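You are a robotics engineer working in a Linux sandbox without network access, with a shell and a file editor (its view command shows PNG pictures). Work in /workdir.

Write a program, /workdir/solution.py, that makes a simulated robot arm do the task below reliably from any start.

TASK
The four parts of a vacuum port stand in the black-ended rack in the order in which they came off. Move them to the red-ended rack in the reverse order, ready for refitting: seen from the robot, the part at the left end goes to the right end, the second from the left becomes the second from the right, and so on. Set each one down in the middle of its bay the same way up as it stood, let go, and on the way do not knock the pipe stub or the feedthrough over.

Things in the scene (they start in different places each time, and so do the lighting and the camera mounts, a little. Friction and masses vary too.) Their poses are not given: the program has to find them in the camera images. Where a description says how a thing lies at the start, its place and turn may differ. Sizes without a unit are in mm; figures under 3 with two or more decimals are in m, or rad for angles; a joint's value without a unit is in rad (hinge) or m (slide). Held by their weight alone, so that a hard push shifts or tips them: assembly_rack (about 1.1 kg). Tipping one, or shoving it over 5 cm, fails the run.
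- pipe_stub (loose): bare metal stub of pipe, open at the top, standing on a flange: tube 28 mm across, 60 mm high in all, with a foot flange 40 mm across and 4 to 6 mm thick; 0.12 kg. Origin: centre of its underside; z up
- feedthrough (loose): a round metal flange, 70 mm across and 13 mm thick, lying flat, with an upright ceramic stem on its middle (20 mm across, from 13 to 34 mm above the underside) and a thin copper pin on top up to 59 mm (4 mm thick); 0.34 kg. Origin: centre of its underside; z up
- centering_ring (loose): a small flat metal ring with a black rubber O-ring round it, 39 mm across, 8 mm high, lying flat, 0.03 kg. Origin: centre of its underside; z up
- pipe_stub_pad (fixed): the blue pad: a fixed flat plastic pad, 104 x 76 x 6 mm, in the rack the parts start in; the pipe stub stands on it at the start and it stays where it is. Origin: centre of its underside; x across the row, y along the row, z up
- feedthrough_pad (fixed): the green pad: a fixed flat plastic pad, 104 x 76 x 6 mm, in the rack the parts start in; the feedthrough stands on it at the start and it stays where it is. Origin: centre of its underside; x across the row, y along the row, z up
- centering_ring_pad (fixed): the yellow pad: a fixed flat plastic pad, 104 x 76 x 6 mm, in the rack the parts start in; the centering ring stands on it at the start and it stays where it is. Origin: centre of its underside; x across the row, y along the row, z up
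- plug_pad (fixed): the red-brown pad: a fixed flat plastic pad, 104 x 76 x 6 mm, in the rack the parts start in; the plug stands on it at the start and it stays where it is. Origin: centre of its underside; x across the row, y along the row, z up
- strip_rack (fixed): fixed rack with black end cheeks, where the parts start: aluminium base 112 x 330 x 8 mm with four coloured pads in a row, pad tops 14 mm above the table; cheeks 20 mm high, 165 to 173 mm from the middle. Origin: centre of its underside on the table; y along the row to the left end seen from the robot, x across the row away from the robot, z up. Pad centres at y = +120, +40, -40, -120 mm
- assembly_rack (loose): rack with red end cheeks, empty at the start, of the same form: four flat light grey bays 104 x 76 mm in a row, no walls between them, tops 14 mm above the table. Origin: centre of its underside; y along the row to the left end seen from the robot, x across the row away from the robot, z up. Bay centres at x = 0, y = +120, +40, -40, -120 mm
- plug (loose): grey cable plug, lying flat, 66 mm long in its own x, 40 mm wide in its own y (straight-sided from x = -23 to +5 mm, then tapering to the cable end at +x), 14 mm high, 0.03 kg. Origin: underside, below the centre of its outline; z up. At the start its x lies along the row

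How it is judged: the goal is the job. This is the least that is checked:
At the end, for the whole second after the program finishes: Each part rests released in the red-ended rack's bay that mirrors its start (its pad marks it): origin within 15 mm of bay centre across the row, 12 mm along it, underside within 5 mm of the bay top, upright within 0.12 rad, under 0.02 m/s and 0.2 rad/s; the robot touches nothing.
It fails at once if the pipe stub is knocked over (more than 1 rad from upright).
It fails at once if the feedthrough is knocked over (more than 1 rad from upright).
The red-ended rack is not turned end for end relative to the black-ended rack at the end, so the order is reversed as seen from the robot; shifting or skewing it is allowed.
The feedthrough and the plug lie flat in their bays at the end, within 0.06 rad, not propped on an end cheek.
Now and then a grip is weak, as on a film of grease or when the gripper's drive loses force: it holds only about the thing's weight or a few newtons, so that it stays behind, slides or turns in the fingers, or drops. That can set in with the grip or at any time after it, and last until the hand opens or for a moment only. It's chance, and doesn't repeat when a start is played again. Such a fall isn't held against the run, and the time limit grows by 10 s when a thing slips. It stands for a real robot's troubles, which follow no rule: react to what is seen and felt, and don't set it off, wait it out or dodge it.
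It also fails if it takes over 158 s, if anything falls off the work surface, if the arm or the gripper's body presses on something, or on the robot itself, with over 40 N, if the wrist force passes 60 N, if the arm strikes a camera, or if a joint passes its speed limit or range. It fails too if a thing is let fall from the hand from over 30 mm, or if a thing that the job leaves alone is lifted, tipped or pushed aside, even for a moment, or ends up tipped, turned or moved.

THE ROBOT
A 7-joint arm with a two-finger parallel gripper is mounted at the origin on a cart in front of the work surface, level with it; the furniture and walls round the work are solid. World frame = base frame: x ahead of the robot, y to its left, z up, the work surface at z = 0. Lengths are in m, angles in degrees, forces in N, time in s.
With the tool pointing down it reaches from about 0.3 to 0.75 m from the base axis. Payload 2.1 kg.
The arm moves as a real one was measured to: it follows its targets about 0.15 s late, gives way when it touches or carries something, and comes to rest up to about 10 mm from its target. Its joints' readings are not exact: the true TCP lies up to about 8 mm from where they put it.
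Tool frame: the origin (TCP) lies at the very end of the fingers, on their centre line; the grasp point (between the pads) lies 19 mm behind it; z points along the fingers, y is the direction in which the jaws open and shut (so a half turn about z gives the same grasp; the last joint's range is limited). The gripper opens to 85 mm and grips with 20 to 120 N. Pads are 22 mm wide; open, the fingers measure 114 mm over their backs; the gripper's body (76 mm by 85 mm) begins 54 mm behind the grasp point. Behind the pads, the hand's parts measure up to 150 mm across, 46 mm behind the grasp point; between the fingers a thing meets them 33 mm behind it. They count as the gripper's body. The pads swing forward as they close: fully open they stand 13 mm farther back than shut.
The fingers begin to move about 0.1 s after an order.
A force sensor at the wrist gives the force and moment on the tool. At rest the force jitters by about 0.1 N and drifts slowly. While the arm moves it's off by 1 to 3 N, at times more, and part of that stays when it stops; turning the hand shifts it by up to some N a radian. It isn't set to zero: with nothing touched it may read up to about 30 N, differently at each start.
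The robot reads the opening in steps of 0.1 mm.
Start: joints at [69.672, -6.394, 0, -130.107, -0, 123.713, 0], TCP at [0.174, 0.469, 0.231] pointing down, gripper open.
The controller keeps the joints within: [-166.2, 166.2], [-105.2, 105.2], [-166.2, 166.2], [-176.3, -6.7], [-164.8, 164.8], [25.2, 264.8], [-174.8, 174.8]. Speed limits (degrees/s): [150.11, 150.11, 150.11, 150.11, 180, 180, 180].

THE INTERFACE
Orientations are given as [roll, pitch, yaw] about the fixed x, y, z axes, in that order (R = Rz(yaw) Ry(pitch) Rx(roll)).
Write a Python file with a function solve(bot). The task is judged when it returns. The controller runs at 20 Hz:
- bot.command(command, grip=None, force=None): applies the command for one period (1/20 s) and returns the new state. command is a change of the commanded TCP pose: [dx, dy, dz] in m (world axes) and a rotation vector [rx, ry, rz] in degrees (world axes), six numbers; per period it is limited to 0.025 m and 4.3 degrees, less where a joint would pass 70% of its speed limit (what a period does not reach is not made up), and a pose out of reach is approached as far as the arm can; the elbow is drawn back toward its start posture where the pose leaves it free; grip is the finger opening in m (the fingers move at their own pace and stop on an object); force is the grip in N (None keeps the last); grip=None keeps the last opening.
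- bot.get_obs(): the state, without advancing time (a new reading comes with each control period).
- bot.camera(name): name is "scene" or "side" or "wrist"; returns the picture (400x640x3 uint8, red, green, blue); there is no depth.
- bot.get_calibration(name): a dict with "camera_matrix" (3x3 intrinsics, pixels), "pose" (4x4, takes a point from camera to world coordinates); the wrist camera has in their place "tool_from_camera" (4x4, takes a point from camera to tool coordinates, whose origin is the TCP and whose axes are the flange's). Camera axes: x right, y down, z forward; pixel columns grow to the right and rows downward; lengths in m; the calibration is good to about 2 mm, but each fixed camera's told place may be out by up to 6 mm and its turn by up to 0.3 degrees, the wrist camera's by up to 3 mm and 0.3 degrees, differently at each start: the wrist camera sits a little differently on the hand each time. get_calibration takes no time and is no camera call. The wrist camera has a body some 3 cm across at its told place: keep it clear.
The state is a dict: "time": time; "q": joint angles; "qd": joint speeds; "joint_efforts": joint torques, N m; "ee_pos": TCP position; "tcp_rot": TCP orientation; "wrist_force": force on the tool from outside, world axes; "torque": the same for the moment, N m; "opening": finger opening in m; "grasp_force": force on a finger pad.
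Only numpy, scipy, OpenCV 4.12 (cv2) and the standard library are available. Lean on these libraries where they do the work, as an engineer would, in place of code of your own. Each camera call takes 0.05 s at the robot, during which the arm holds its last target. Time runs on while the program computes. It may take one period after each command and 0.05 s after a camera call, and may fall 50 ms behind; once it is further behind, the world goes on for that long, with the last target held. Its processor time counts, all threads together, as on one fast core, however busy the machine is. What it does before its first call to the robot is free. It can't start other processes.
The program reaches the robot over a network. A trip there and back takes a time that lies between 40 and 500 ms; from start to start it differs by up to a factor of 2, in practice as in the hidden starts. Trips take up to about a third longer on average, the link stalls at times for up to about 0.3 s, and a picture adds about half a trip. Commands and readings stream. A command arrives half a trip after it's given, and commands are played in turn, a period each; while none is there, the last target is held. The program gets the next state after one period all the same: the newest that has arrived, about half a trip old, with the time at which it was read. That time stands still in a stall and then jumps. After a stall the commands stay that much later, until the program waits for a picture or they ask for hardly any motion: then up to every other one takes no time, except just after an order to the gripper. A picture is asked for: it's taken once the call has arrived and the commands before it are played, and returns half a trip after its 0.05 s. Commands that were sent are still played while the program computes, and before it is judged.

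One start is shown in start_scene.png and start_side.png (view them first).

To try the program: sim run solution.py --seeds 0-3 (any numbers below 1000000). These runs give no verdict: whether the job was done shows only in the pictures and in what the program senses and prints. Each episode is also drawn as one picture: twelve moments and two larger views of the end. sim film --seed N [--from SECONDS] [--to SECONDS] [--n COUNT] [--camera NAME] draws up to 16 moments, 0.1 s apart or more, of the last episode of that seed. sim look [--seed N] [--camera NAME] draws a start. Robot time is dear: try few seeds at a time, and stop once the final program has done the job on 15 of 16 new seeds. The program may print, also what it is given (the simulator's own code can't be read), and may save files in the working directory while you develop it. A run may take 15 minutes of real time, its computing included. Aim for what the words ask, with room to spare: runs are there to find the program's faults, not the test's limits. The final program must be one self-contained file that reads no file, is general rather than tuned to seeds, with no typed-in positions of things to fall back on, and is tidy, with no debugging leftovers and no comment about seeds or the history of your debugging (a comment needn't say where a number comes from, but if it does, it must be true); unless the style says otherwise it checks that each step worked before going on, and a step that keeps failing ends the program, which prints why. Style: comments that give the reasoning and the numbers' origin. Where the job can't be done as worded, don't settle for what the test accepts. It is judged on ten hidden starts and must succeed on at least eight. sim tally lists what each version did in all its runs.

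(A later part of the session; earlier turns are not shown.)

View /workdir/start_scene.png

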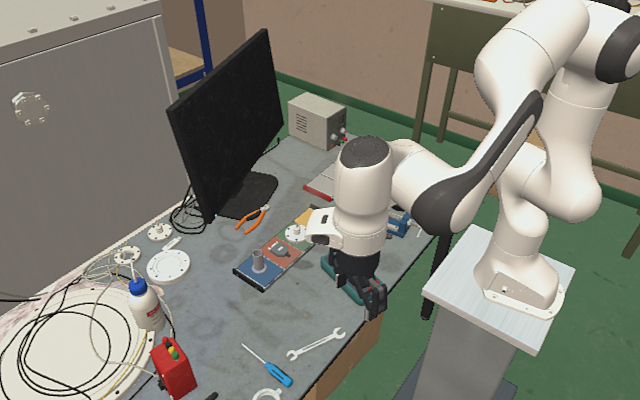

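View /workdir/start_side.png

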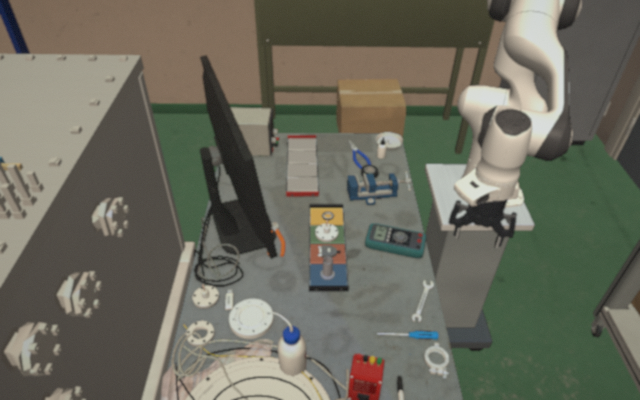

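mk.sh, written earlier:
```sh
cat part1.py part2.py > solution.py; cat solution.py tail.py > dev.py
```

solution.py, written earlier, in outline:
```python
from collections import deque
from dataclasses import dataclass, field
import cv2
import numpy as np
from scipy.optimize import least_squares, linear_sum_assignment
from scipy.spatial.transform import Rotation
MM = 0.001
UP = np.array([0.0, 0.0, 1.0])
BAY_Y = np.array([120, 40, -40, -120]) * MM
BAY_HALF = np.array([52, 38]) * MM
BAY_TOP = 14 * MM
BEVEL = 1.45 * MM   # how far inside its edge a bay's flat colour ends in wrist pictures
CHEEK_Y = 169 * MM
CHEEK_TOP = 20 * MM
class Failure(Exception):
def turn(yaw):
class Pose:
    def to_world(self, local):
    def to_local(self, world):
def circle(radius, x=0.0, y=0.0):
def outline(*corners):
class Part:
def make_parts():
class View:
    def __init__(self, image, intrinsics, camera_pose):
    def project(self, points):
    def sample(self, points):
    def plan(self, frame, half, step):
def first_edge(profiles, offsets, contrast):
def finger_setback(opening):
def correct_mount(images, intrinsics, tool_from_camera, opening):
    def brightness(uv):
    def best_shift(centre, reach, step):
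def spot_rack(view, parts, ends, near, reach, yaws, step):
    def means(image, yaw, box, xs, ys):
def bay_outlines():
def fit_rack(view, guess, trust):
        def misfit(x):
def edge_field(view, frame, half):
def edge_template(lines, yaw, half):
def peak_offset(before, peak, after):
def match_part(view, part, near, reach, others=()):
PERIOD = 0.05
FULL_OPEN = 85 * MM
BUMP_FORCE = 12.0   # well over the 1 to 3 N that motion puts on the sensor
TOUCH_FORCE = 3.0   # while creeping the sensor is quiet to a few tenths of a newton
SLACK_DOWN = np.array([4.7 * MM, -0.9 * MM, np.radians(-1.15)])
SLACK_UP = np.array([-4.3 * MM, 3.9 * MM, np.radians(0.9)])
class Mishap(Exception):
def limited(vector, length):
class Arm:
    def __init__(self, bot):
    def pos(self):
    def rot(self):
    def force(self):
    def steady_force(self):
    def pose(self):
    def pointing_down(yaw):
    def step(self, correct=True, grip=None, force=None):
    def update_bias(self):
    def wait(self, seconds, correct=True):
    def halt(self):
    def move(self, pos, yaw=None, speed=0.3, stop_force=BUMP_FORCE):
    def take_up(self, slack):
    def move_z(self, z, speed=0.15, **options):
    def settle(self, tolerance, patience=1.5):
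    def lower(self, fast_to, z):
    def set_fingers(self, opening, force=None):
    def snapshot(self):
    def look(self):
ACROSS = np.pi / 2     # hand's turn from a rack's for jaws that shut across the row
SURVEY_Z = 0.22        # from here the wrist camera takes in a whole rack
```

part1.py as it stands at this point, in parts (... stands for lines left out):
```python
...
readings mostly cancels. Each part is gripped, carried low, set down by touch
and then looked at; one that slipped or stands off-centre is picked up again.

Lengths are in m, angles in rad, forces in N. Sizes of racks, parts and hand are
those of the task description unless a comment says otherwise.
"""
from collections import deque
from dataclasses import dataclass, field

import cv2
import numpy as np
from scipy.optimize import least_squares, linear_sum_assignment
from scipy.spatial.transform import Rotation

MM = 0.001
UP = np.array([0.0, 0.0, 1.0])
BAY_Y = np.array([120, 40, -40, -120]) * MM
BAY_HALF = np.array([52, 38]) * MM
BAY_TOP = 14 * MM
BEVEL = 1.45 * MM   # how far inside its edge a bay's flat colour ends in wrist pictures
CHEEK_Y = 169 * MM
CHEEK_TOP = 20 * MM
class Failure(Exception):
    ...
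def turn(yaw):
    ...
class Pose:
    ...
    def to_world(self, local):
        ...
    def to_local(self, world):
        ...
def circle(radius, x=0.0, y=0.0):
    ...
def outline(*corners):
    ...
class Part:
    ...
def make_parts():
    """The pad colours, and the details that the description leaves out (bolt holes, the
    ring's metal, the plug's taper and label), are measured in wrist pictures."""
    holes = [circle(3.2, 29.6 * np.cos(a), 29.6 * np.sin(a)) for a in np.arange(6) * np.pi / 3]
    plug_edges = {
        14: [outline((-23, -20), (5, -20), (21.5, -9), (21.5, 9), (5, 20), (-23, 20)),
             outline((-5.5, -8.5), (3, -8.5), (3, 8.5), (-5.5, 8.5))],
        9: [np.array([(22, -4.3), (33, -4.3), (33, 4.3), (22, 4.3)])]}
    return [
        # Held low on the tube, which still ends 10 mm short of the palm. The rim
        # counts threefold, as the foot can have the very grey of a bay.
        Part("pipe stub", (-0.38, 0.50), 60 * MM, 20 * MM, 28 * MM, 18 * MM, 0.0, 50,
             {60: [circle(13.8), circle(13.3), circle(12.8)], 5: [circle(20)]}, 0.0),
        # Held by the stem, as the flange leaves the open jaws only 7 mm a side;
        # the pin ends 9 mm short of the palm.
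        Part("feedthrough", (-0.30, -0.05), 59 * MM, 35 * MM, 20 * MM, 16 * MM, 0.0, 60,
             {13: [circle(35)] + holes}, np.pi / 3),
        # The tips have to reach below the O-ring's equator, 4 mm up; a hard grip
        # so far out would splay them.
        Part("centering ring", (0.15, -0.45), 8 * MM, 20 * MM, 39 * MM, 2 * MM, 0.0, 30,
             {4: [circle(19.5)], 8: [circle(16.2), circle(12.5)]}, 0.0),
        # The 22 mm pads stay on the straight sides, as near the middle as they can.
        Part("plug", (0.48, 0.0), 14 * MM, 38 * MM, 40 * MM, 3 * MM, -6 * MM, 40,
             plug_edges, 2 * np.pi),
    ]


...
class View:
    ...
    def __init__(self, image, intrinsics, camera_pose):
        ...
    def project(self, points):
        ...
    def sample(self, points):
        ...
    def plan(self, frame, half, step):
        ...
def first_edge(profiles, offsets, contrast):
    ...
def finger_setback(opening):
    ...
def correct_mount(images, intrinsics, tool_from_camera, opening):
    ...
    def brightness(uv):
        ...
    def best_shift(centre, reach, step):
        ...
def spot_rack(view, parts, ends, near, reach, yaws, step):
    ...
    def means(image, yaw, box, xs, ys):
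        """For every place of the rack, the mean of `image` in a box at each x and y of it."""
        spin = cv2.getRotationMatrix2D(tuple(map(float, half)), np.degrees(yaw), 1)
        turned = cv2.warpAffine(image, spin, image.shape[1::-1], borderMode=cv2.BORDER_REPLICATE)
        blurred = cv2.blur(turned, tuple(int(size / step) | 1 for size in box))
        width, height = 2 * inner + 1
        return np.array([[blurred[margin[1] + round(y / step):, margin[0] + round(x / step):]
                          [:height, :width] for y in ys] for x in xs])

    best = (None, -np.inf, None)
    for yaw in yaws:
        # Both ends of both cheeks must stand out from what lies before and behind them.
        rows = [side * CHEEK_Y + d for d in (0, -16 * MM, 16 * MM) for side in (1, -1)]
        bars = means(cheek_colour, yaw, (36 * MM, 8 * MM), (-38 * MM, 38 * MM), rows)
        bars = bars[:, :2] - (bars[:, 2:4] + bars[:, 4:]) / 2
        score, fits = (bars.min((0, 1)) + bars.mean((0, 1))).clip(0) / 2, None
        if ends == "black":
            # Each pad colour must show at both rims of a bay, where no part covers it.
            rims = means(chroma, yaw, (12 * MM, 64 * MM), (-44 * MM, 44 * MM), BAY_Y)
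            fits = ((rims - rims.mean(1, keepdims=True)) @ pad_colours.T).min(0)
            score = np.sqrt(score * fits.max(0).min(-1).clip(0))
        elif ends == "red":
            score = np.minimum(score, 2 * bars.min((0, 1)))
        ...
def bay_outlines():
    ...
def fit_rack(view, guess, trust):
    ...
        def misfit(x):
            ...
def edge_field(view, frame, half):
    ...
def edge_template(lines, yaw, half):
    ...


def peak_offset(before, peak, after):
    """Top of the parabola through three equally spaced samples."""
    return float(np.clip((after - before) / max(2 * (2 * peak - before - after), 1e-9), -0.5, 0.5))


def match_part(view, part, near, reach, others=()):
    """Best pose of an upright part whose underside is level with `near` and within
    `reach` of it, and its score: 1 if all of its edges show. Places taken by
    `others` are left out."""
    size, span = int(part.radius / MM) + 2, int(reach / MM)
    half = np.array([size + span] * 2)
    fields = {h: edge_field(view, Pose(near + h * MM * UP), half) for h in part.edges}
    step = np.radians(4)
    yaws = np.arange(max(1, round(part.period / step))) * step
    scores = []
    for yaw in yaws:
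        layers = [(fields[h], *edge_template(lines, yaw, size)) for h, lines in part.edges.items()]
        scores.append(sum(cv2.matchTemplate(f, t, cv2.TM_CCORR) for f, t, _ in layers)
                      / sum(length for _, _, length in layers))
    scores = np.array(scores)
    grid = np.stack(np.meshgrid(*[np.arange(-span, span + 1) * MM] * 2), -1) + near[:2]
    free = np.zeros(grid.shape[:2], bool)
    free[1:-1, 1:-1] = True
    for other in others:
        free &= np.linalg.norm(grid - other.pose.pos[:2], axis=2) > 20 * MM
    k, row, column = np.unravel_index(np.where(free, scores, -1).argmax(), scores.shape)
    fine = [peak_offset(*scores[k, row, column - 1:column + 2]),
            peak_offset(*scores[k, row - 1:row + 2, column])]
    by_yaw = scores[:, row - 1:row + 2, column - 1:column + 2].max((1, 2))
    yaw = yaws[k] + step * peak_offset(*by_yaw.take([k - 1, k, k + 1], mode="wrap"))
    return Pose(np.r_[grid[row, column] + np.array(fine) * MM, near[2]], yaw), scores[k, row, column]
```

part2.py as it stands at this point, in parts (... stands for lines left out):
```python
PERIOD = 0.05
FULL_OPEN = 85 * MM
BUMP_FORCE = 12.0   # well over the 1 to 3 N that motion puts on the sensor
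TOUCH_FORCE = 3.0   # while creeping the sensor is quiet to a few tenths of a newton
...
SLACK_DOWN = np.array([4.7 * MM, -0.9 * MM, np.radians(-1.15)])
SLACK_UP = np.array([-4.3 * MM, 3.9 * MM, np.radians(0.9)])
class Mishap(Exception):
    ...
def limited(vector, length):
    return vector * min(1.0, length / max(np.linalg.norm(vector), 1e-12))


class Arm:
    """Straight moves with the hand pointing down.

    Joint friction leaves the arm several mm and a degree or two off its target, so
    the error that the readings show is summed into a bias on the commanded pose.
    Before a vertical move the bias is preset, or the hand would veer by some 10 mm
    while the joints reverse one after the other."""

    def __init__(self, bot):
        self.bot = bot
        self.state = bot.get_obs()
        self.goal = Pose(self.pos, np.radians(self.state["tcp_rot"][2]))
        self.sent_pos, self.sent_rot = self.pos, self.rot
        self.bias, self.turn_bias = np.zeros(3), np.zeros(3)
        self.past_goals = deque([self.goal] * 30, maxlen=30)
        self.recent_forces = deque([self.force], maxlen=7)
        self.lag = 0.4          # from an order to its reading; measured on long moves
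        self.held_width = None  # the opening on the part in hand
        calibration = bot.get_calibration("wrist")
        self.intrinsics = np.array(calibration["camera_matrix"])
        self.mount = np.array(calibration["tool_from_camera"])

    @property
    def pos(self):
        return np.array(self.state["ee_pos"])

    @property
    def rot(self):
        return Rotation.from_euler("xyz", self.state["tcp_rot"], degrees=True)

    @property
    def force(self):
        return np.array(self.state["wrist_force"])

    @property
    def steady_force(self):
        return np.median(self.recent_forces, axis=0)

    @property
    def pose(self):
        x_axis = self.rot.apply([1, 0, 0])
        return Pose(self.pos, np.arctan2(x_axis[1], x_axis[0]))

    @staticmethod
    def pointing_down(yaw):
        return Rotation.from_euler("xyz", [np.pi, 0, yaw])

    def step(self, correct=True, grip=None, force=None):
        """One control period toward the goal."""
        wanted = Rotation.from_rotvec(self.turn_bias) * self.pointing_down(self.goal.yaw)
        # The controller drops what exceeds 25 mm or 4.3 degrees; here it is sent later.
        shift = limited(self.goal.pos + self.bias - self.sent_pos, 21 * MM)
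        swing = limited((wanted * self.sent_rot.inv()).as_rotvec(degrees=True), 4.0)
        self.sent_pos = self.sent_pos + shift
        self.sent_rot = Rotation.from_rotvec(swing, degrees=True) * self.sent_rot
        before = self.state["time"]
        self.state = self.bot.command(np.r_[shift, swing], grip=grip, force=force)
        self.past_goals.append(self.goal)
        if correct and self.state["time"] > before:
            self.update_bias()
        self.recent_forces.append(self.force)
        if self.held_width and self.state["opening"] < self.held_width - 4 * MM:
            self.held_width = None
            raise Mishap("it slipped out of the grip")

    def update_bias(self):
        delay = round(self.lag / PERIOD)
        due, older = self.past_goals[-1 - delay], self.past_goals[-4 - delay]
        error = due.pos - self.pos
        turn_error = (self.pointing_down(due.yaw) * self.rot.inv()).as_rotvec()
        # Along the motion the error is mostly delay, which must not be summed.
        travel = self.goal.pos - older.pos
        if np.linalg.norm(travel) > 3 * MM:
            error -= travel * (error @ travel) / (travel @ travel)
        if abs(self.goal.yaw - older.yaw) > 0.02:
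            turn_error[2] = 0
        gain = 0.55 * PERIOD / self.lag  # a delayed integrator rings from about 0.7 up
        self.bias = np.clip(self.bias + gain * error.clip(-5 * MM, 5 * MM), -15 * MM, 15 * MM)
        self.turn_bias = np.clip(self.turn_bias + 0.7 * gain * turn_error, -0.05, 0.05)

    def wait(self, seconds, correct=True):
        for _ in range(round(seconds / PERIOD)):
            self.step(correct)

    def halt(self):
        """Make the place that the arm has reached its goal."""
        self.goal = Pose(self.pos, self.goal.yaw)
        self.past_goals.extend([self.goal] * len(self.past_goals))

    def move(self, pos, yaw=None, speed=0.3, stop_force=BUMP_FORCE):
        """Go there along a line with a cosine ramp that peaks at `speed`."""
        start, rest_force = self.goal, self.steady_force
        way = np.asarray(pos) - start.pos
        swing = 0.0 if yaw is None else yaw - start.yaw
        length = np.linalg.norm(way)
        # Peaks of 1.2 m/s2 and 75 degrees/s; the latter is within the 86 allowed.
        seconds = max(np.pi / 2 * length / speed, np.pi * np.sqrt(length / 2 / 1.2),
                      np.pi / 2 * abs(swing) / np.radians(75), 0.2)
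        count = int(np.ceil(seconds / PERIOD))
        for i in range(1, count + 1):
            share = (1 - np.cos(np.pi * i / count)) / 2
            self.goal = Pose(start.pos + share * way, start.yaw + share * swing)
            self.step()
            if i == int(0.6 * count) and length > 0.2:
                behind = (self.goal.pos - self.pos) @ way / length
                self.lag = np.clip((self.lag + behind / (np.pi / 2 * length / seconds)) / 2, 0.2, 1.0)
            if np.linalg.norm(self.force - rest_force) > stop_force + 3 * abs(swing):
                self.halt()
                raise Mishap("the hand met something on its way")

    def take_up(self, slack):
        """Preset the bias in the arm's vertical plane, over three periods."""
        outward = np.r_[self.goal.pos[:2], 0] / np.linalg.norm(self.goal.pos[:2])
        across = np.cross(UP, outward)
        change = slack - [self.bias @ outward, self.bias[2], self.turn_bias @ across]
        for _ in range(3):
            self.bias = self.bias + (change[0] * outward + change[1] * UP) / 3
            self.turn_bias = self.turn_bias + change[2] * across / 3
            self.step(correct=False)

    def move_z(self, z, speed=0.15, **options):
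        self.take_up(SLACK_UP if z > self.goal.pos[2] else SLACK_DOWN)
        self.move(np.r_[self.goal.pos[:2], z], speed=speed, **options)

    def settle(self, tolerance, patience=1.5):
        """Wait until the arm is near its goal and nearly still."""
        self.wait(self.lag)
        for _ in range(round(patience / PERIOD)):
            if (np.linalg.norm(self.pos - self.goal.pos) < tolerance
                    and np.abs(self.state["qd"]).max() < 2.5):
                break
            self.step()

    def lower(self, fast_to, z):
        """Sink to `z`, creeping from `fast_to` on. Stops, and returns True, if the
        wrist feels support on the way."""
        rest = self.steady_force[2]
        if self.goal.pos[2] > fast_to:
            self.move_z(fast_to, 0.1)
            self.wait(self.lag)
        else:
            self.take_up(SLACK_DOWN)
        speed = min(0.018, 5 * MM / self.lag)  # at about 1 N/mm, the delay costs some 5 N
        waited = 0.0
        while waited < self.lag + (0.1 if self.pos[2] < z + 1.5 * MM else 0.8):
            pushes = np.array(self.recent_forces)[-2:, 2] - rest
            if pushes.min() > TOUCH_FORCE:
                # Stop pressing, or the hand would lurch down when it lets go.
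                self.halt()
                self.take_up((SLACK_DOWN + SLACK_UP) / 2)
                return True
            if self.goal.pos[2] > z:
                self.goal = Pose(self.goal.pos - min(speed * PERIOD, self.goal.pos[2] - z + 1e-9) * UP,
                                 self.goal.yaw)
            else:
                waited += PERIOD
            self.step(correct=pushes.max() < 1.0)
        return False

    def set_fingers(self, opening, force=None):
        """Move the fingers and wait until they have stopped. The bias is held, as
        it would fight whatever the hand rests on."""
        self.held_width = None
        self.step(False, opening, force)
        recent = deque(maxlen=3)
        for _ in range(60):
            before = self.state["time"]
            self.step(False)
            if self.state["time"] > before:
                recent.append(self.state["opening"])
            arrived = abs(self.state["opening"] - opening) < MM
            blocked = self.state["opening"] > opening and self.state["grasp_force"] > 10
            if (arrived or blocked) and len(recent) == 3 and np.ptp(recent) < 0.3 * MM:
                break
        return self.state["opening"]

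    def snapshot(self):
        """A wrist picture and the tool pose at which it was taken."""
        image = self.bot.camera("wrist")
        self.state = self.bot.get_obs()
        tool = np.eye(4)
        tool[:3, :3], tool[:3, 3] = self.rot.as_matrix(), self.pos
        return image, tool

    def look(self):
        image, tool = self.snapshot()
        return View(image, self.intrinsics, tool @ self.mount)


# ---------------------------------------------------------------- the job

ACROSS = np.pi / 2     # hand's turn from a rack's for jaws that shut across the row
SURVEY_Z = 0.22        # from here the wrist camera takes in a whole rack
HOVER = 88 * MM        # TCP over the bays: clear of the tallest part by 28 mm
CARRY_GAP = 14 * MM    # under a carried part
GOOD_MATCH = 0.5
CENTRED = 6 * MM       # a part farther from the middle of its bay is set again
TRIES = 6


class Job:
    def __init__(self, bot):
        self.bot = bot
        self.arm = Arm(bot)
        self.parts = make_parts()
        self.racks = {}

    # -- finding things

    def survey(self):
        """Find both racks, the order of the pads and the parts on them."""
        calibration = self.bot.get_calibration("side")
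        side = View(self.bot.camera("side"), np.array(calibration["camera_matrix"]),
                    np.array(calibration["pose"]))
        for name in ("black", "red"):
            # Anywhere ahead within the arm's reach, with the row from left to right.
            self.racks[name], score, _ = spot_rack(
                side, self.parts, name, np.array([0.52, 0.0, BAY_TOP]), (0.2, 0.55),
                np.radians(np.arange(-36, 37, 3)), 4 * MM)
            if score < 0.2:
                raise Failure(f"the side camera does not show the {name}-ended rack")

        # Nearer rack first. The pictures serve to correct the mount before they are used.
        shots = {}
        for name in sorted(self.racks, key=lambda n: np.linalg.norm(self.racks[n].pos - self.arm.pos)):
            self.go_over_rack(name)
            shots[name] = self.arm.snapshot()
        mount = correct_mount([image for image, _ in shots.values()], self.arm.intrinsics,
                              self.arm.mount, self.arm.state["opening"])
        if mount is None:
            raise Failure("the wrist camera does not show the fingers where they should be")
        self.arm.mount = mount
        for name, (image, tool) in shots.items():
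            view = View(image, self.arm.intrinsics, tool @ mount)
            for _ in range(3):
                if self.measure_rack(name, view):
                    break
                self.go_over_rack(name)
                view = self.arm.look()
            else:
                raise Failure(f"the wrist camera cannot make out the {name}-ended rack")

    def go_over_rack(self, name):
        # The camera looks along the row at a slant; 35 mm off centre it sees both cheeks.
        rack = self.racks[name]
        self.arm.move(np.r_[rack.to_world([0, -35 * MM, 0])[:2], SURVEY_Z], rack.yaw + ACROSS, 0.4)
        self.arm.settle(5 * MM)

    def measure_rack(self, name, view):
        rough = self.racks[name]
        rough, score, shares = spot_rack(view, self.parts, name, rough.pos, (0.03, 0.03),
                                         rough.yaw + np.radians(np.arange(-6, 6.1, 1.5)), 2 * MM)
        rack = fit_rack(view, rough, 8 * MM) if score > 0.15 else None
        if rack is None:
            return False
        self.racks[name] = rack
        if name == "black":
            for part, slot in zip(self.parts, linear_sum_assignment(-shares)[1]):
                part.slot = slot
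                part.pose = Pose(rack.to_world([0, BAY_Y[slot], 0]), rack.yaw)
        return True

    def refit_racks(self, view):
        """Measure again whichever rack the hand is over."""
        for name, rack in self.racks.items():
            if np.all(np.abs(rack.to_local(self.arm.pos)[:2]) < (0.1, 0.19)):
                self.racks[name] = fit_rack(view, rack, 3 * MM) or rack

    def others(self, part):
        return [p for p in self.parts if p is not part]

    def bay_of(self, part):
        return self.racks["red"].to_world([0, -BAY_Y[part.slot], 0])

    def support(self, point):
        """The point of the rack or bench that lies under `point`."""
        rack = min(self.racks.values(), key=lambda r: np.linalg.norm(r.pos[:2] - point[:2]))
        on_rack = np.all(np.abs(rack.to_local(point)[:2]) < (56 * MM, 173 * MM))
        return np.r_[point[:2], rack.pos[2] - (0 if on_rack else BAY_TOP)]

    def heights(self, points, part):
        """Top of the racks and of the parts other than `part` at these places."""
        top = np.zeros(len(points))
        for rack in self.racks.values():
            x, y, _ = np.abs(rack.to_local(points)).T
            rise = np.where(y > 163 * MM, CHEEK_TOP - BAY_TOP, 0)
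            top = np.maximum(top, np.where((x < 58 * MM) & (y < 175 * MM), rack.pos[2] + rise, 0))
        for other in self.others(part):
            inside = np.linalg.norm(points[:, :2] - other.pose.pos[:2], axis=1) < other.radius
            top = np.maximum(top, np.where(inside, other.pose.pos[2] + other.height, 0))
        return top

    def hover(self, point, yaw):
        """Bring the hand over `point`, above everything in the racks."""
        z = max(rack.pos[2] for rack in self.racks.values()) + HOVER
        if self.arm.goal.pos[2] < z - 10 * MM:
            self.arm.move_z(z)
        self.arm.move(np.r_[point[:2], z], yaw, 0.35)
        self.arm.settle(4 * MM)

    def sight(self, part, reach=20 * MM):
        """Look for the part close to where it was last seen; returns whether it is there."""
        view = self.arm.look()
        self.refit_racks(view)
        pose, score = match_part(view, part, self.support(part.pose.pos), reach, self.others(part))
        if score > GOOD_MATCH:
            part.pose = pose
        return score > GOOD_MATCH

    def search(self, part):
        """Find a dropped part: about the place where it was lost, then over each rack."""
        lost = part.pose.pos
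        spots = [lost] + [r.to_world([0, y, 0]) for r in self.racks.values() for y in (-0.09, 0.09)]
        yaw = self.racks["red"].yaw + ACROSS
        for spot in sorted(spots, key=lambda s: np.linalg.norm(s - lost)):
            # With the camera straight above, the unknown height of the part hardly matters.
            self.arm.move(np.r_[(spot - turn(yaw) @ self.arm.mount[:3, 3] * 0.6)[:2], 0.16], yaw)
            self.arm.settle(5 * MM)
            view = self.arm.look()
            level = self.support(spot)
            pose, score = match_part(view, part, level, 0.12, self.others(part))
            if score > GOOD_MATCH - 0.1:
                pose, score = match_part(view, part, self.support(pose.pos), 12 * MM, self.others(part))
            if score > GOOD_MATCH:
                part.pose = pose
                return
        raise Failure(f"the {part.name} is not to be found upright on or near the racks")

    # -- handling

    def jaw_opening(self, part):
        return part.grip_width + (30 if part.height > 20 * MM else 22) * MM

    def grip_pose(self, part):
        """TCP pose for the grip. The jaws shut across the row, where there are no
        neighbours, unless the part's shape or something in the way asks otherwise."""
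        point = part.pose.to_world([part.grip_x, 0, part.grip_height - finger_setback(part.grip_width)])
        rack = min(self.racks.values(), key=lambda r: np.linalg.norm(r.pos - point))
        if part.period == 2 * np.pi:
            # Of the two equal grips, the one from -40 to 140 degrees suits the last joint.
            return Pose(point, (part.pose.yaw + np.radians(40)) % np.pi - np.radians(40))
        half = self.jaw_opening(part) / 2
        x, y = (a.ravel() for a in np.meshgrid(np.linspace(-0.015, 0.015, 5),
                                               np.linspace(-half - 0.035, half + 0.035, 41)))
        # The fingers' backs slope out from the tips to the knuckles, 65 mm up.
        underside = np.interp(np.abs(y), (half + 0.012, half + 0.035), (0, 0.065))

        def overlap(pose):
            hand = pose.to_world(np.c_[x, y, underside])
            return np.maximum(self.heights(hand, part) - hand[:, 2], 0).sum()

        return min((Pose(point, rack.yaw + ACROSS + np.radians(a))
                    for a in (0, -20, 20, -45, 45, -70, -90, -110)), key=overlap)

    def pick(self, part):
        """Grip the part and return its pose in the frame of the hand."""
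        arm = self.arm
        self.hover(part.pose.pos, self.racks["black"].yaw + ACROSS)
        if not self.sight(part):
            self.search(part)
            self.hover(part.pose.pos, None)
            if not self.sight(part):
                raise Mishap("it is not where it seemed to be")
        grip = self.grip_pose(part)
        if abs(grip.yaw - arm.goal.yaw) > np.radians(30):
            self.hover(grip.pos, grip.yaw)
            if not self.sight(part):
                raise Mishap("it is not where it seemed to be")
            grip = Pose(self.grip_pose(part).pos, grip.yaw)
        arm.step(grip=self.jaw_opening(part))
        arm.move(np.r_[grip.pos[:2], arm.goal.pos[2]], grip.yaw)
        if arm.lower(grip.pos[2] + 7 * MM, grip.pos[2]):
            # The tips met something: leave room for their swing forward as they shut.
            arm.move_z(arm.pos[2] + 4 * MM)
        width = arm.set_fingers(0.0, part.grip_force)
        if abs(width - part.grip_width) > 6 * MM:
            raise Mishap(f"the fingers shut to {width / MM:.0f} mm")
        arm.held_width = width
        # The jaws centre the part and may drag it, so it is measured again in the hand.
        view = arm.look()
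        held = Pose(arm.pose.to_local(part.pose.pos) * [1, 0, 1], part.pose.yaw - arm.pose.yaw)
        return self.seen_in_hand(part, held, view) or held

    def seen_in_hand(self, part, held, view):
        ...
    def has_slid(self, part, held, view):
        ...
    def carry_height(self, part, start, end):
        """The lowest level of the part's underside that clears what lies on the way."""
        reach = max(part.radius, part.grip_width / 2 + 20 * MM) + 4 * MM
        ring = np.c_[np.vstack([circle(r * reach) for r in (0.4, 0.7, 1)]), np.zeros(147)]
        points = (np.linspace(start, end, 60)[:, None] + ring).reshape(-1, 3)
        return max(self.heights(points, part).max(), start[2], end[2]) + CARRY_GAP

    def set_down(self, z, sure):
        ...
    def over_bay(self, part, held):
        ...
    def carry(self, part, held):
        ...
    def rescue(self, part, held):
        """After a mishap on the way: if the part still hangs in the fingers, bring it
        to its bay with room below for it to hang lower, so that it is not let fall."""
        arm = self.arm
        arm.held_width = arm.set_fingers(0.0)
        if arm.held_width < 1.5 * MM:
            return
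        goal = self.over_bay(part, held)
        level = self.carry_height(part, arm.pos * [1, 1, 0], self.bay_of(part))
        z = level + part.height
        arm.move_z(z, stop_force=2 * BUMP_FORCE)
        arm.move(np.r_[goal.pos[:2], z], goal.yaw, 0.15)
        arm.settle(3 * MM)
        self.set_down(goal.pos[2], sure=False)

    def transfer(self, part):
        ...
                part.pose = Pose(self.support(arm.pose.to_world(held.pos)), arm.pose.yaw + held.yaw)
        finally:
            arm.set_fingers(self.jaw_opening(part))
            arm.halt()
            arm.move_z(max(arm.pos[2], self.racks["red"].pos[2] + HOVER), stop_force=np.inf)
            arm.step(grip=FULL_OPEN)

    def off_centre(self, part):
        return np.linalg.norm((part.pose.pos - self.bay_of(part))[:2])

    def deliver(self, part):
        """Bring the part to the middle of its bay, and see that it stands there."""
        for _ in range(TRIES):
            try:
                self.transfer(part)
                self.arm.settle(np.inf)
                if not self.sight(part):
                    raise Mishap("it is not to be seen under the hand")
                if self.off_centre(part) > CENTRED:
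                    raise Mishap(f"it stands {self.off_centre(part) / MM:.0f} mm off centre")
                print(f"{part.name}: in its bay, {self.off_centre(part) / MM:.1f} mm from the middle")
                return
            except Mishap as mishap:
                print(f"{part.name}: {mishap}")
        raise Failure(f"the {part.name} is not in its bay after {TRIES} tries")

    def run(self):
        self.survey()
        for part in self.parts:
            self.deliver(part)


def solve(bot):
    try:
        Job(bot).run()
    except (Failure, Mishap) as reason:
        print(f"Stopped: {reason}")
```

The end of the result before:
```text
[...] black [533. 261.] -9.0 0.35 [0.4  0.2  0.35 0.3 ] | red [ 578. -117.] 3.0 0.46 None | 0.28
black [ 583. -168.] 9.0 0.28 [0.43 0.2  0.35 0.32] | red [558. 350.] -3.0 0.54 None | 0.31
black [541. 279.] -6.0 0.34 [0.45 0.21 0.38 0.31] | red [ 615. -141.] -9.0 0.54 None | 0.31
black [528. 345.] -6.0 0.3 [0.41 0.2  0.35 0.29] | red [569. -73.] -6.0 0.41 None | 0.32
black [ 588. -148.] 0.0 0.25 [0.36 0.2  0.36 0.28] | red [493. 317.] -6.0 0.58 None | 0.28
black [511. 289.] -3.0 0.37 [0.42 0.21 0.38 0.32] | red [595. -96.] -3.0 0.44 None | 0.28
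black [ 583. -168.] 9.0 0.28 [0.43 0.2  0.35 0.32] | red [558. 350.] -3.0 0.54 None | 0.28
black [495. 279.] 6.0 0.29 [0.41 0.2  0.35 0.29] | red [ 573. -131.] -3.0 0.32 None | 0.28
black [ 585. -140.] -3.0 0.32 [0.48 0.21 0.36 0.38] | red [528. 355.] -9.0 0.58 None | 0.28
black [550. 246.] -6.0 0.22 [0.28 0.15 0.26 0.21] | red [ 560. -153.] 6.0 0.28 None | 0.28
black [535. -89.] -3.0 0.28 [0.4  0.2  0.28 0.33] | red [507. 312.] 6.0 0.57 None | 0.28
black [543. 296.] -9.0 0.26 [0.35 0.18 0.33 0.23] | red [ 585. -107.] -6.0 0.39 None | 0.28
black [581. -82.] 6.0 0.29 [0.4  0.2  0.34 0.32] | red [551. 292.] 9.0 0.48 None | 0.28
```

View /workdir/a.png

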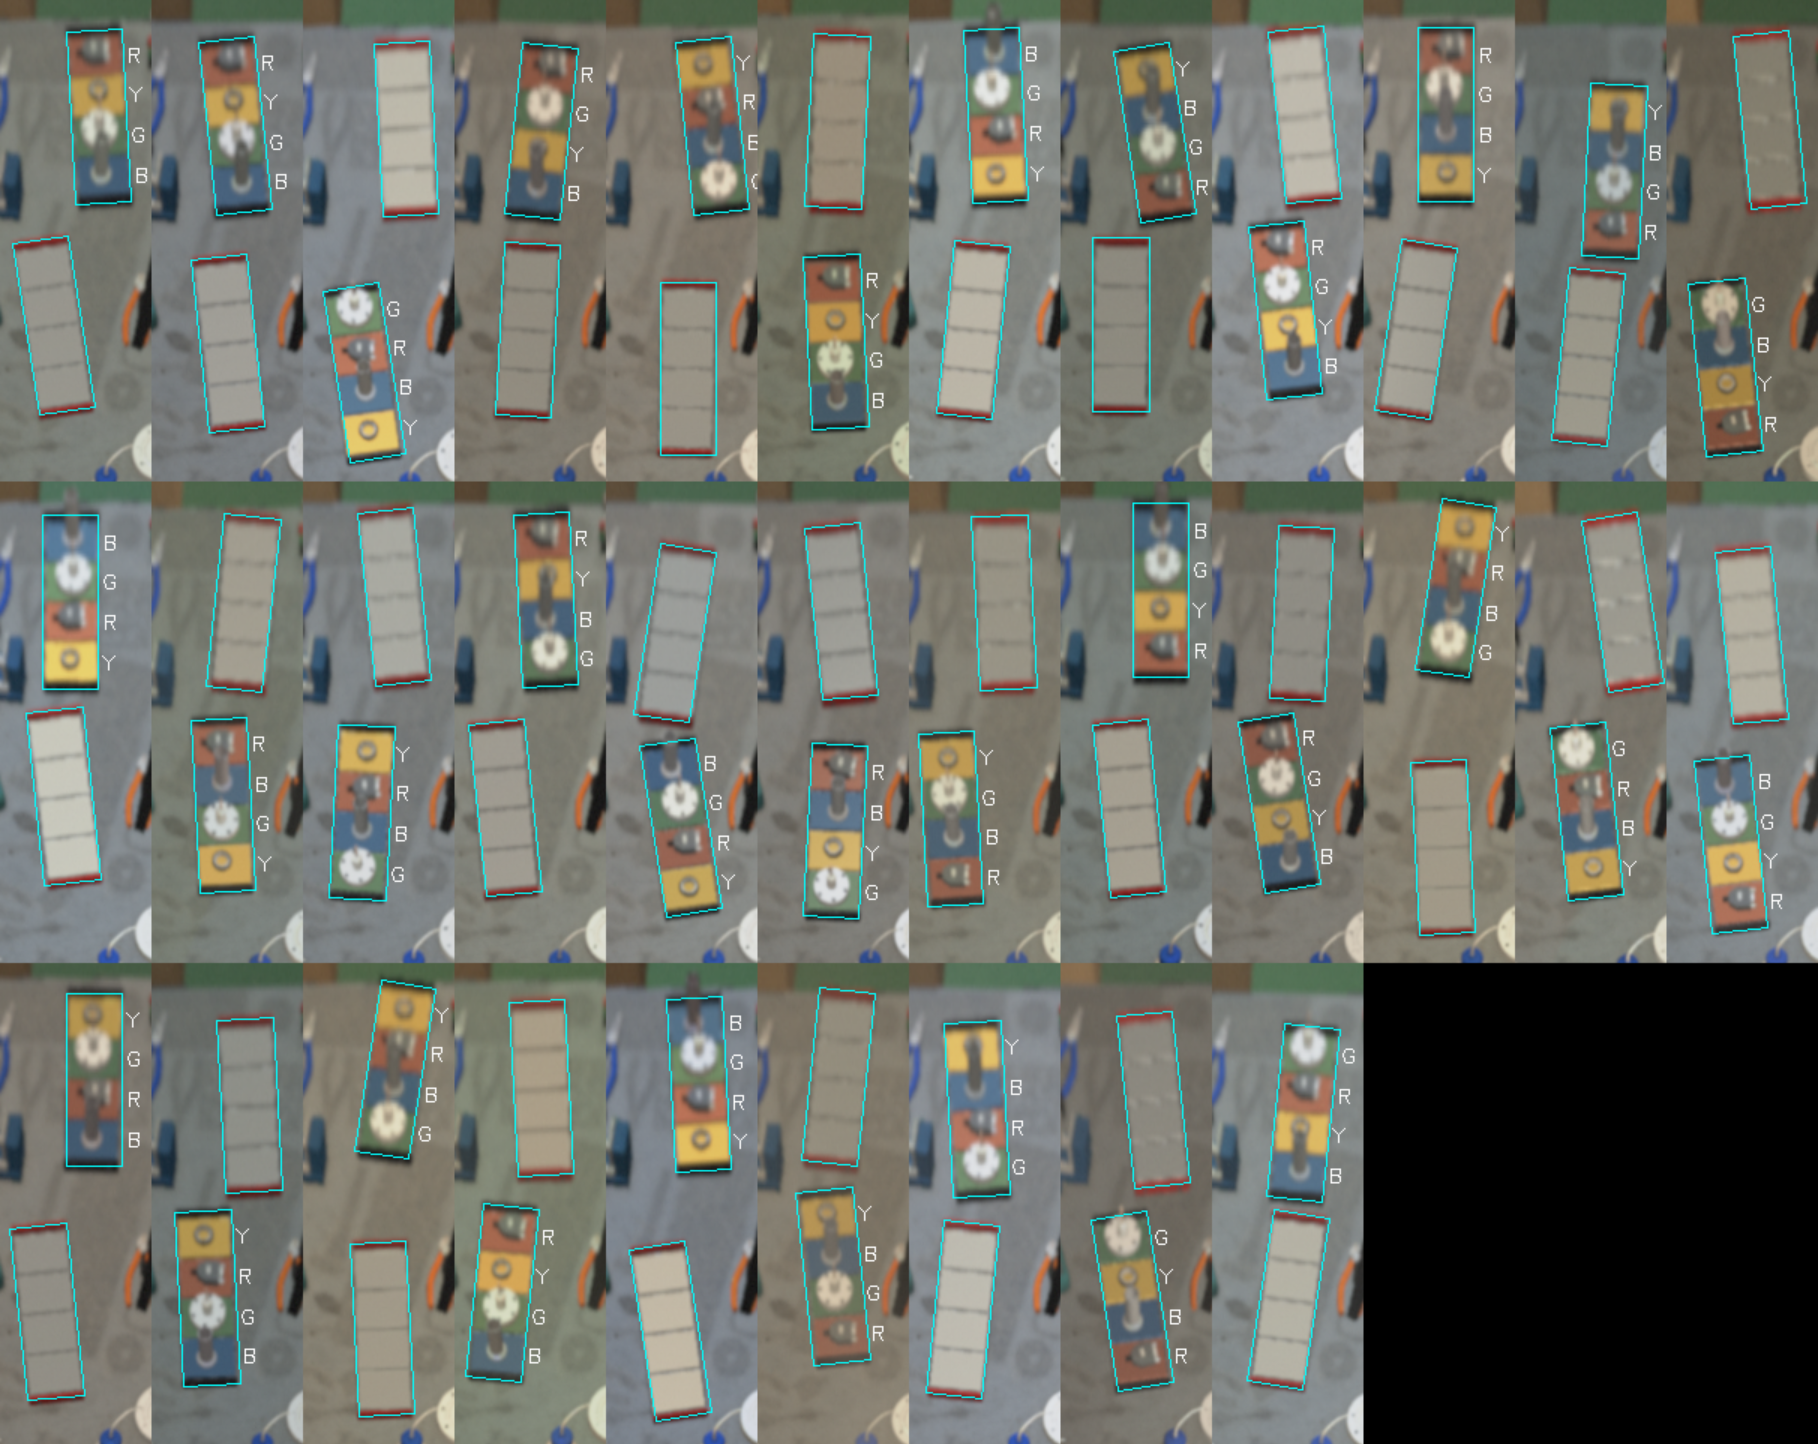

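```bash
cd /workdir; cat > t6.py <<'E'
import pickle,glob,time,re
from solution import *
np.set_printoptions(precision=2,suppress=True,linewidth=200)
parts=make_parts();cols=[]
def WV(D,i):
    _,im,o=D['I'][i];W=np.eye(4);W[:3,:3]=Rotation.from_euler('xyz',o['tcp_rot'],degrees=True).as_matrix();W[:3,3]=o['ee_pos'];return View(im,D['cal']['wrist']['camera_matrix'],W@D['mount'])
if __name__=='__main__':
  A=(np.array([.52,0,.014]),(.2,.55),np.radians(np.arange(-36,37,3)),.004)
  for f in sorted(glob.glob('d/r*.pkl')):
    D=pickle.load(open(f,'rb'));c=D['cal']['side'];v=View(D['I'][0][1],c['camera_matrix'],c['pose'])
    for n in('black','red'):
        p,s,_=spot_rack(v,parts,n,*A)
        v2=View(D['I'][0][1].copy(),c['camera_matrix'],c['pose'])
        q=v.project(p.to_world([[-.07,-.19,0],[.07,-.19,0],[.07,.19,0],[-.07,.19,0]]));cv2.fillPoly(v2.image,[q.astype(np.int32)],np.median(v.image[150:300,280:400].reshape(-1,3),0).tolist())
        print(n,f'{s:.2f} false {spot_rack(v2,parts,n,*A)[1]:.2f}',end=' ')
        if len(D['I'])>2 and '2214523' not in f:
            w=WV(D,1 if p.pos[1]>.1 else 2)
            r,s,sh=spot_rack(w,parts,n,p.pos,(.03,.03),p.yaw+np.radians(np.arange(-6,6.1,1.5)),.002);q=fit_rack(w,r,.008)
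            print(f'wrist {s:.2f}',(r.pos-p.pos)[:2]*1e3,(q.pos-r.pos)*1e3,np.degrees(q.yaw-r.yaw).round(1),end=' | ')
            if n=='black':
                sl=linear_sum_assignment(-sh)[1];print(sl,end='')
                c4=np.log(w.sample(q.to_world([[[x,BAY_Y[k],0] for x in(-.044,.044)] for k in sl])).mean(1)+10);c4=c4[:,[0,2]]-c4[:,[1]];cols.append(c4-c4.mean(0))
    print()
  print(np.mean(cols,0),np.std(cols,0))
E
python3 t6.py; cat d/r22175*.txt d/r221746*.txt d/r2217651*.txt d/r22191*.txt | grep match | awk '{print $4,$5,$6}' | sed 's/ reach//' | sort | awk '{k=$1; a[k]=a[k]" "$NF} END{for(k in a)print k,a[k]}'; grep -c "rack None" d/r*.txt
```

```text
black 0.35 false 0.09 wrist 0.47 [ 10.29 -11.75] [-1.06 -0.47  5.16] -0.0 | [0 2 1 3]red 0.46 false 0.13 wrist 1.17 [  7.04 -19.66] [-0.1  -0.01  3.93] 0.2 | 
black 0.28 false 0.10 red 0.54 false 0.12 
black 0.34 false 0.10 wrist 0.49 [ -6.32 -17.32] [1.52 2.24 4.26] -0.5 | [1 3 0 2]red 0.54 false 0.10 wrist 0.81 [ -8.02 -25.05] [-0.16  1.68  3.72] 0.3 | 
black 0.30 false 0.09 wrist 0.38 [ 5.69 -2.77] [ 1.12 -0.13  4.54] -0.4 | [3 2 1 0]red 0.41 false 0.10 wrist 0.86 [ 1.36 -6.18] [ 0.14 -0.96  4.14] -0.2 | 
black 0.25 false 0.09 wrist 0.52 [2. 0.] [0.73 2.13 3.35] 0.7 | [0 2 3 1]red 0.58 false 0.12 wrist 1.04 [8.79 7.12] [ 0.25 -0.45  4.61] -0.6 | 
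black 0.37 false 0.10 wrist 0.49 [ 3.68 -6.2 ] [0.36 0.09 4.23] 0.1 | [0 1 3 2]red 0.44 false 0.12 wrist 1.23 [ 5.35 -8.45] [0.03 0.3  3.78] 0.7 | 
black 0.28 false 0.10 wrist 0.44 [ 8.71 -4.9 ] [-0.84  1.17  6.23] -0.6 | [1 0 3 2]red 0.54 false 0.12 wrist 0.65 [ 8.   -0.21] [-0.3   1.11  5.6 ] -0.7 | 
black 0.29 false 0.06 red 0.32 false 0.08 
black 0.32 false 0.12 wrist 0.50 [  3.05 -12.28] [-0.    1.05  2.24] -0.1 | [3 2 0 1]red 0.58 false 0.12 wrist 1.07 [ 3.95 -0.63] [-0.3  -0.93  4.83] 0.3 | 
black 0.22 false 0.07 red 0.28 false 0.11 
black 0.28 false 0.09 wrist 0.52 [  2.93 -10.36] [0.14 0.6  3.27] 0.7 | [2 0 3 1]red 0.57 false 0.10 wrist 1.19 [ 8.29 -3.36] [-2.4  -0.67  4.2 ] 0.4 | 
black 0.26 false 0.07 red 0.39 false 0.07 
black 0.29 false 0.10 wrist 0.32 [  1.73 -21.93] [0.69 1.59 4.03] -0.6 | [0 3 1 2]red 0.48 false 0.12 wrist 0.55 [  5.23 -11.52] [-0.14 -1.46  4.81] 0.5 | 
[[-0.26  0.41]
 [-0.2  -0.04]
 [ 0.07 -0.36]
 [ 0.4  -0.01]] [[0.04 0.02]
 [0.02 0.02]
 [0.03 0.05]
 [0.03 0.02]]
pipe  0.65 0.70 0.71 0.72 0.73 0.73 0.73 0.74 0.74 0.75 0.75 0.76 0.76 0.76 0.77 0.77 0.77 0.77 0.77 0.77 0.78 0.78 0.78 0.78 0.79
feedthrough  0.55 0.56 0.58 0.58 0.61 0.62 0.62 0.63 0.63 0.63 0.63 0.64 0.64 0.66 0.68 0.83 0.84 0.85 0.89 0.90 0.90 0.90 0.91 0.92 0.93
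centering  0.89 0.90 0.90 0.90 0.91 0.91 0.91 0.92 0.92 0.92 0.92 0.92 0.93 0.93 0.93 0.93 0.93 0.93 0.93 0.95 0.96 0.96 0.96 0.96 0.96
plug  0.76 0.78 0.80 0.80 0.82 0.82 0.83 0.83 0.83 0.83 0.84 0.84 0.84 0.84 0.84 0.85 0.85 0.85 0.85 0.85 0.85 0.85 0.86 0.86 0.86 0.86 0.86 0.86 0.86 0.87
d/r2211266_1268.txt:0
d/r2214523_1435.txt:0
d/r2214946_1431.txt:0
d/r2215185_1436.txt:0
d/r2215263_1432.txt:0
d/r2217462_1623.txt:0
d/r2217534_1620.txt:0
d/r2217547_1660.txt:0
d/r2217578_1624.txt:0
d/r2217624_1671.txt:0
d/r2217651_1625.txt:0
d/r2217654_1679.txt:0
d/r2219103_1668.txt:0
```

```bash
cd /workdir; python3 - <<'E'
s=open('part1.py').read()
def rep(a,b,new):
    global s
    i=s.index(a);j=s.index(b,i) if b else len(s);s=s[:i]+new+s[j:]
s=s.replace("(-0.38, 0.50)","(-0.26, 0.41)").replace("(-0.30, -0.05)","(-0.20, -0.04)").replace("(0.15, -0.45)","(0.07, -0.36)").replace("(0.48, 0.0)","(0.40, -0.01)")
s=s.replace('        elif ends == "red":\n','        else:\n').replace("dataclass, field","dataclass")
s=s.replace("reach, others=()):","reach, avoid=()):").replace('''Places taken by
    `others` are left out."""''','''The places in
    `avoid` are left out."""''').replace('''    for other in others:
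        free &= np.linalg.norm(grid - other.pose.pos[:2], axis=2) > 20 * MM''','''    for place in avoid:
        free &= np.linalg.norm(grid - place[:2], axis=2) > 15 * MM''')
open('part1.py','w').write(s)
s=open('part2.py').read()
rep("ACROSS = np.pi","    # -- finding",'''ACROSS = np.pi / 2     # hand's turn from a rack's for jaws that shut across the row
SURVEY_Z = 0.24        # from here the wrist camera takes in a whole rack
SEARCH_Z = 0.16        # and from here some 10 cm all round a spot
HOVER = 88 * MM        # TCP over the bays: clear of the tallest part by 28 mm
CARRY_GAP = 15 * MM    # under a carried part; the arm strays by up to half of that
RACK_MATCH = 0.15      # racks score over 0.2, the rest of the bench under 0.14
PART_MATCH = 0.42      # parts in clear view score over 0.6, bare racks about 0.3
CENTRED = 6 * MM       # a part farther from the middle of its bay is set again
TRIES = 5
TIME_LIMIT = 158.0
SLIP_ALLOWANCE = 10.0
SHORTEST_TRY = 15.0    # to pick a part up and set it down again close by


class Job:
    def __init__(self, bot):
        self.bot = bot
        self.arm = Arm(bot)
        self.parts = make_parts()
        self.racks = {}
        self.deadline = TIME_LIMIT

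''')
s=s.replace("if score < 0.2:","if score < RACK_MATCH:").replace("if score > 0.15 else","if score > RACK_MATCH else").replace("(0.03, 0.03)","(0.045, 0.045)").replace("35 mm off centre","45 mm off centre").replace("[0, -35 * MM, 0]","[0, -45 * MM, 0]")
s=s.replace("shares = spot_rack","fits = spot_rack").replace("-shares","-fits")
s=s.replace('''                part.pose = Pose(rack.to_world([0, BAY_Y[slot], 0]), rack.yaw)
''','''                pad = Pose(rack.to_world([0, BAY_Y[slot], 0]), rack.yaw)
                pose, score = match_part(view, part, pad.pos, 20 * MM)
                # From this slant a tall part may hide its neighbour; the close look settles it.
                part.pose = pose if score > PART_MATCH else pad
''')
rep("    def hover(","    # -- handling",'''    def hover(self, point, yaw):
        """Bring the hand over `point`, above everything in the racks."""
        z = max(rack.pos[2] for rack in self.racks.values()) + HOVER
        if self.arm.goal.pos[2] < z - 10 * MM:
            self.arm.move_z(z)
        self.arm.move(np.r_[point[:2], z], yaw, 0.35)
        self.arm.settle(4 * MM)

    def sight(self, part):
        """Look for the part close to where it should be; returns whether it is there."""
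        view = self.arm.look()
        self.refit_racks(view)
        avoid = [other.pose.pos for other in self.others(part)]
        pose, score = match_part(view, part, self.support(part.pose.pos), 20 * MM, avoid)
        if score > PART_MATCH:
            part.pose = pose
        return score > PART_MATCH

    def search(self, part):
        """Find a dropped part: about the place where it was lost, then over each rack."""
        lost = part.pose.pos
        spots = [lost] + [r.to_world([0, y, 0]) for r in self.racks.values() for y in (-0.1, 0.1)]
        avoid = [other.pose.pos for other in self.others(part)]
        yaw = self.racks["red"].yaw + ACROSS
        for spot in sorted(spots, key=lambda s: np.linalg.norm(s - lost)):
            # With the camera nearly straight above, the part's unknown level hardly matters.
            over = spot - 0.6 * turn(yaw) @ self.arm.mount[:3, 3]
            self.arm.move(np.r_[over[:2], SEARCH_Z], yaw)
            self.arm.settle(5 * MM)
            view = self.arm.look()
            for _ in range(2):
                levels = (self.racks["red"].pos[2] - depth for depth in (0, BAY_TOP))
                pose, score = max((match_part(view, part, np.r_[spot[:2], z], 0.1, avoid) for z in levels),
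                                  key=lambda match: match[1])
                if score < PART_MATCH:
                    break
                # A look-alike of another height is not at the same place from a second viewpoint.
                part.pose = pose
                self.hover(pose.pos, yaw)
                if self.sight(part) and np.linalg.norm((part.pose.pos - pose.pos)[:2]) < 10 * MM:
                    return
                avoid.append(pose.pos)
        raise Failure(f"the {part.name} is not to be found upright on or near the racks")

    def locate(self, part):
        """Measure the part, which should lie under the hand."""
        if not self.sight(part):
            print(f"{part.name}: not where it should be, searching")
            self.search(part)

''')
rep("    def pick(self","        arm.step(grip=self.jaw",'''    def pick(self, part):
        """Grip the part and return its pose in the frame of the hand."""
        arm = self.arm
        grip = self.grip_pose(part)
        # The last look is taken from right above, with the hand already turned.
        for _ in range(2):
            self.hover(grip.pos, grip.yaw)
            self.locate(part)
            grip = self.grip_pose(part)
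            if abs(grip.yaw - arm.goal.yaw) < np.radians(25):
                break
''')
rep("        reach = max(part.radius","        return max(self.heights(points",'''        line = np.linspace(start, end, 60)
        # At speed, away from both ends, the arm strays up to 20 mm sideways.
        from_end = np.minimum(*(np.linalg.norm((line - p)[:, :2], axis=1) for p in (start, end)))
        reach = max(part.radius, part.grip_width / 2 + 18 * MM) + np.minimum(from_end / 4, 20 * MM)
        disc = np.pad(np.vstack([circle(r) for r in (0.4, 0.7, 1)]), ((0, 0), (0, 1)))
        points = (line[:, None] + reach[:, None, None] * disc).reshape(-1, 3)
''')
s=s.replace('''        if arm.held_width < 1.5 * MM:
            return
''','''        if arm.held_width < 1.5 * MM:
            self.deadline += SLIP_ALLOWANCE
            return
''')
rep("    def off_centre","def solve",'''    def off_centre(self, part):
        return np.linalg.norm((part.pose.pos - self.bay_of(part))[:2])

    def deliver(self, part):
        """Bring the part to the middle of its bay, and see that it stands there."""
        for _ in range(TRIES):
            if self.arm.state["time"] > self.deadline - SHORTEST_TRY:
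                raise Failure(f"no time is left to move the {part.name}")
            try:
                self.transfer(part)
                self.arm.settle(np.inf)
                self.locate(part)
            except Mishap as mishap:
                print(f"{part.name}: {mishap}")
                continue
            print(f"{part.name}: {self.off_centre(part) / MM:.1f} mm from the middle of its bay")
            if self.off_centre(part) < CENTRED:
                return
        raise Failure(f"the {part.name} is not in its bay after {TRIES} tries")

    def inspect(self):
        """A later part may have nudged an earlier one or the rack, so look at all again."""
        for part in sorted(self.parts, key=lambda p: p.slot):
            self.hover(part.pose.pos, self.racks["red"].yaw + ACROSS)
            self.locate(part)
            # The 2 mm keep the scatter of the measurement from calling for a new grip.
            if self.off_centre(part) > CENTRED + 2 * MM:
                self.deliver(part)
        print("Done; mm from the middle of the bay:",
              ", ".join(f"{p.name} {self.off_centre(p) / MM:.1f}" for p in self.parts))

    def run(self):
        self.survey()
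        # The plug goes last: if it lies across the row, the jaws have to open along
        # the row, where its neighbours stood. It is set down with the jaws across.
        for part in self.parts:
            self.deliver(part)
        self.inspect()


''')
open('part2.py','w').write(s)
E
cat > inj.py <<'E'

_solve2=solve
def solve(bot):
    rng=np.random.default_rng()
    names=[p.name for p in make_parts()];todo={names[i]:rng.uniform(.1,.9) for i in (rng.integers(2),2+rng.integers(2))}
    oc=Job.carry;st={}
    def carry(s,part,held):
        st.clear()
        if part.name in todo: st.update(f=todo.pop(part.name),a=part.pose.pos,b=s.bay_of(part),job=s,w=part.grip_width,n=0,name=part.name)
        return oc(s,part,held)
    Job.carry=carry
    class B:
        def __getattr__(s,n):return getattr(bot,n)
        def command(s,c,grip=None,force=None):
            if st:
                g=st['job'].arm.goal.pos;d=(st['b']-st['a'])[:2]
                if (g-st['a'])[:2]@d/(d@d)>st['f']:
                    st['n']+=1
                    if st['n']==1:grip=st['w']+.005;print('INJECT',st['name'],g*1e3)
                    if st['n']==5:grip=0.;st.clear()
            return bot.command(c,grip=grip,force=force)
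    try:_solve2(B())
    finally:Job.carry=oc
E
echo 'cat dev.py inj.py > devinj.py' >> mk.sh; sh mk.sh; sim run devinj.py --seeds 8,10,11,12 2>&1
```

```text
seed 8: ran (58.73 s, 0.89 s of it while the program computed)
  peaks (forces smoothed over 0.04 s; joint_speed as a share of its limit): {'wrist_N': 3.14, 'joint_speed': 0.38}
  printed:
      18.4 INJECT pipe stub [534.8  55.7 110.7]
      19.1 pipe stub: it slipped out of the grip
      21.4 pipe stub: not where it should be, searching
      32.8 pipe stub: 470.6 mm from the middle of its bay
      39.1 pipe stub: the fingers shut to 0 mm
      45.3 pipe stub: the fingers shut to 0 mm
      51.2 pipe stub: the fingers shut to 0 mm
      57.2 pipe stub: the fingers shut to 0 mm
      57.2 Stopped: the pipe stub is not in its bay after 5 tries
    log d/r2222325_2022 slots [0, 1, 2, 3]
seed 10: ran (105.08 s, 2.41 s of it while the program computed)
  peaks (forces smoothed over 0.04 s; joint_speed as a share of its limit): {'wrist_N': 9.28, 'joint_speed': 0.56}
  printed:
      22.4 pipe stub: 1.6 mm from the middle of its bay
      32.1 INJECT feedthrough [564.8  -3.5 108.7]
      32.7 feedthrough: it slipped out of the grip
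      34.6 feedthrough: not where it should be, searching
      38.1 feedthrough: 180.2 mm from the middle of its bay
      49.9 feedthrough: 0.4 mm from the middle of its bay
      58.2 INJECT centering ring [545.9  81.2  41.7]
      58.7 centering ring: it slipped out of the grip
      61.2 centering ring: not where it should be, searching
      67.7 centering ring: 137.8 mm from the middle of its bay
      78.9 centering ring: 1.0 mm from the middle of its bay
      97.6 plug: 1.0 mm from the middle of its bay
     103.6 Done; mm from the middle of the bay: pipe stub 2.3, feedthrough 1.8, centering ring 1.1, plug 3.5
    log d/r2223329_2024 slots [2, 1, 3, 0]
seed 11: ran (122.18 s, 13.54 s of it while the program computed)
  peaks (forces smoothed over 0.04 s; joint_speed as a share of its limit): {'wrist_N': 7.28, 'joint_speed': 0.57}
  printed:
      26.3 pipe stub: 2.3 mm from the middle of its bay
      34.0 INJECT feedthrough [581.   38.7  55.6]
      34.5 feedthrough: it slipped out of the grip
      37.2 feedthrough: not where it should be, searching
      39.9 feedthrough: 30.8 mm from the middle of its bay
      44.6 feedthrough: it slipped out of the grip
      53.2 feedthrough: not where it should be, searching
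      56.5 feedthrough: 42.7 mm from the middle of its bay
      66.9 feedthrough: 0.9 mm from the middle of its bay
      81.4 centering ring: 1.6 mm from the middle of its bay
      92.4 INJECT plug [564.3 111.6  95.2]
      92.9 plug: it slipped out of the grip
      95.1 plug: not where it should be, searching
     120.7 Stopped: the plug is not to be found upright on or near the racks
    log d/r2223916_2025 slots [1, 3, 2, 0]
seed 12: ran (137.43 s, 7.35 s of it while the program computed)
  peaks (forces smoothed over 0.04 s; joint_speed as a share of its limit): {'wrist_N': 13.69, 'joint_speed': 0.35}
  printed:
      21.4 pipe stub: 2.3 mm from the middle of its bay
      29.5 INJECT feedthrough [566.6 -10.4 110.8]
      30.3 feedthrough: it slipped out of the grip
      32.8 feedthrough: not where it should be, searching
      40.2 feedthrough: 257.9 mm from the middle of its bay
      54.4 feedthrough: 2.6 mm from the middle of its bay
      73.5 centering ring: 1.9 mm from the middle of its bay
      86.9 INJECT plug [570.5 312.2  96.2]
      87.5 plug: it slipped out of the grip
      90.4 plug: not where it should be, searching
      97.5 plug: 101.3 mm from the middle of its bay
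     104.4 plug: the hand met something on its way
     115.1 plug: 6.7 mm from the middle of its bay
     126.9 plug: 1.3 mm from the middle of its bay
     135.9 Done; mm from the middle of the bay: pipe stub 6.2, feedthrough 4.9, centering ring 8.3, plug 1.3
    log d/r2223908_2026 slots [0, 1, 2, 3]
seed 8 drawn, picture: /workdir/pics/film_41_8.png
seed 10 drawn, picture: /workdir/pics/film_41_10.png
seed 11 drawn, picture: /workdir/pics/film_41_11.png
seed 12 drawn, picture: /workdir/pics/film_41_12.png
4 run
```

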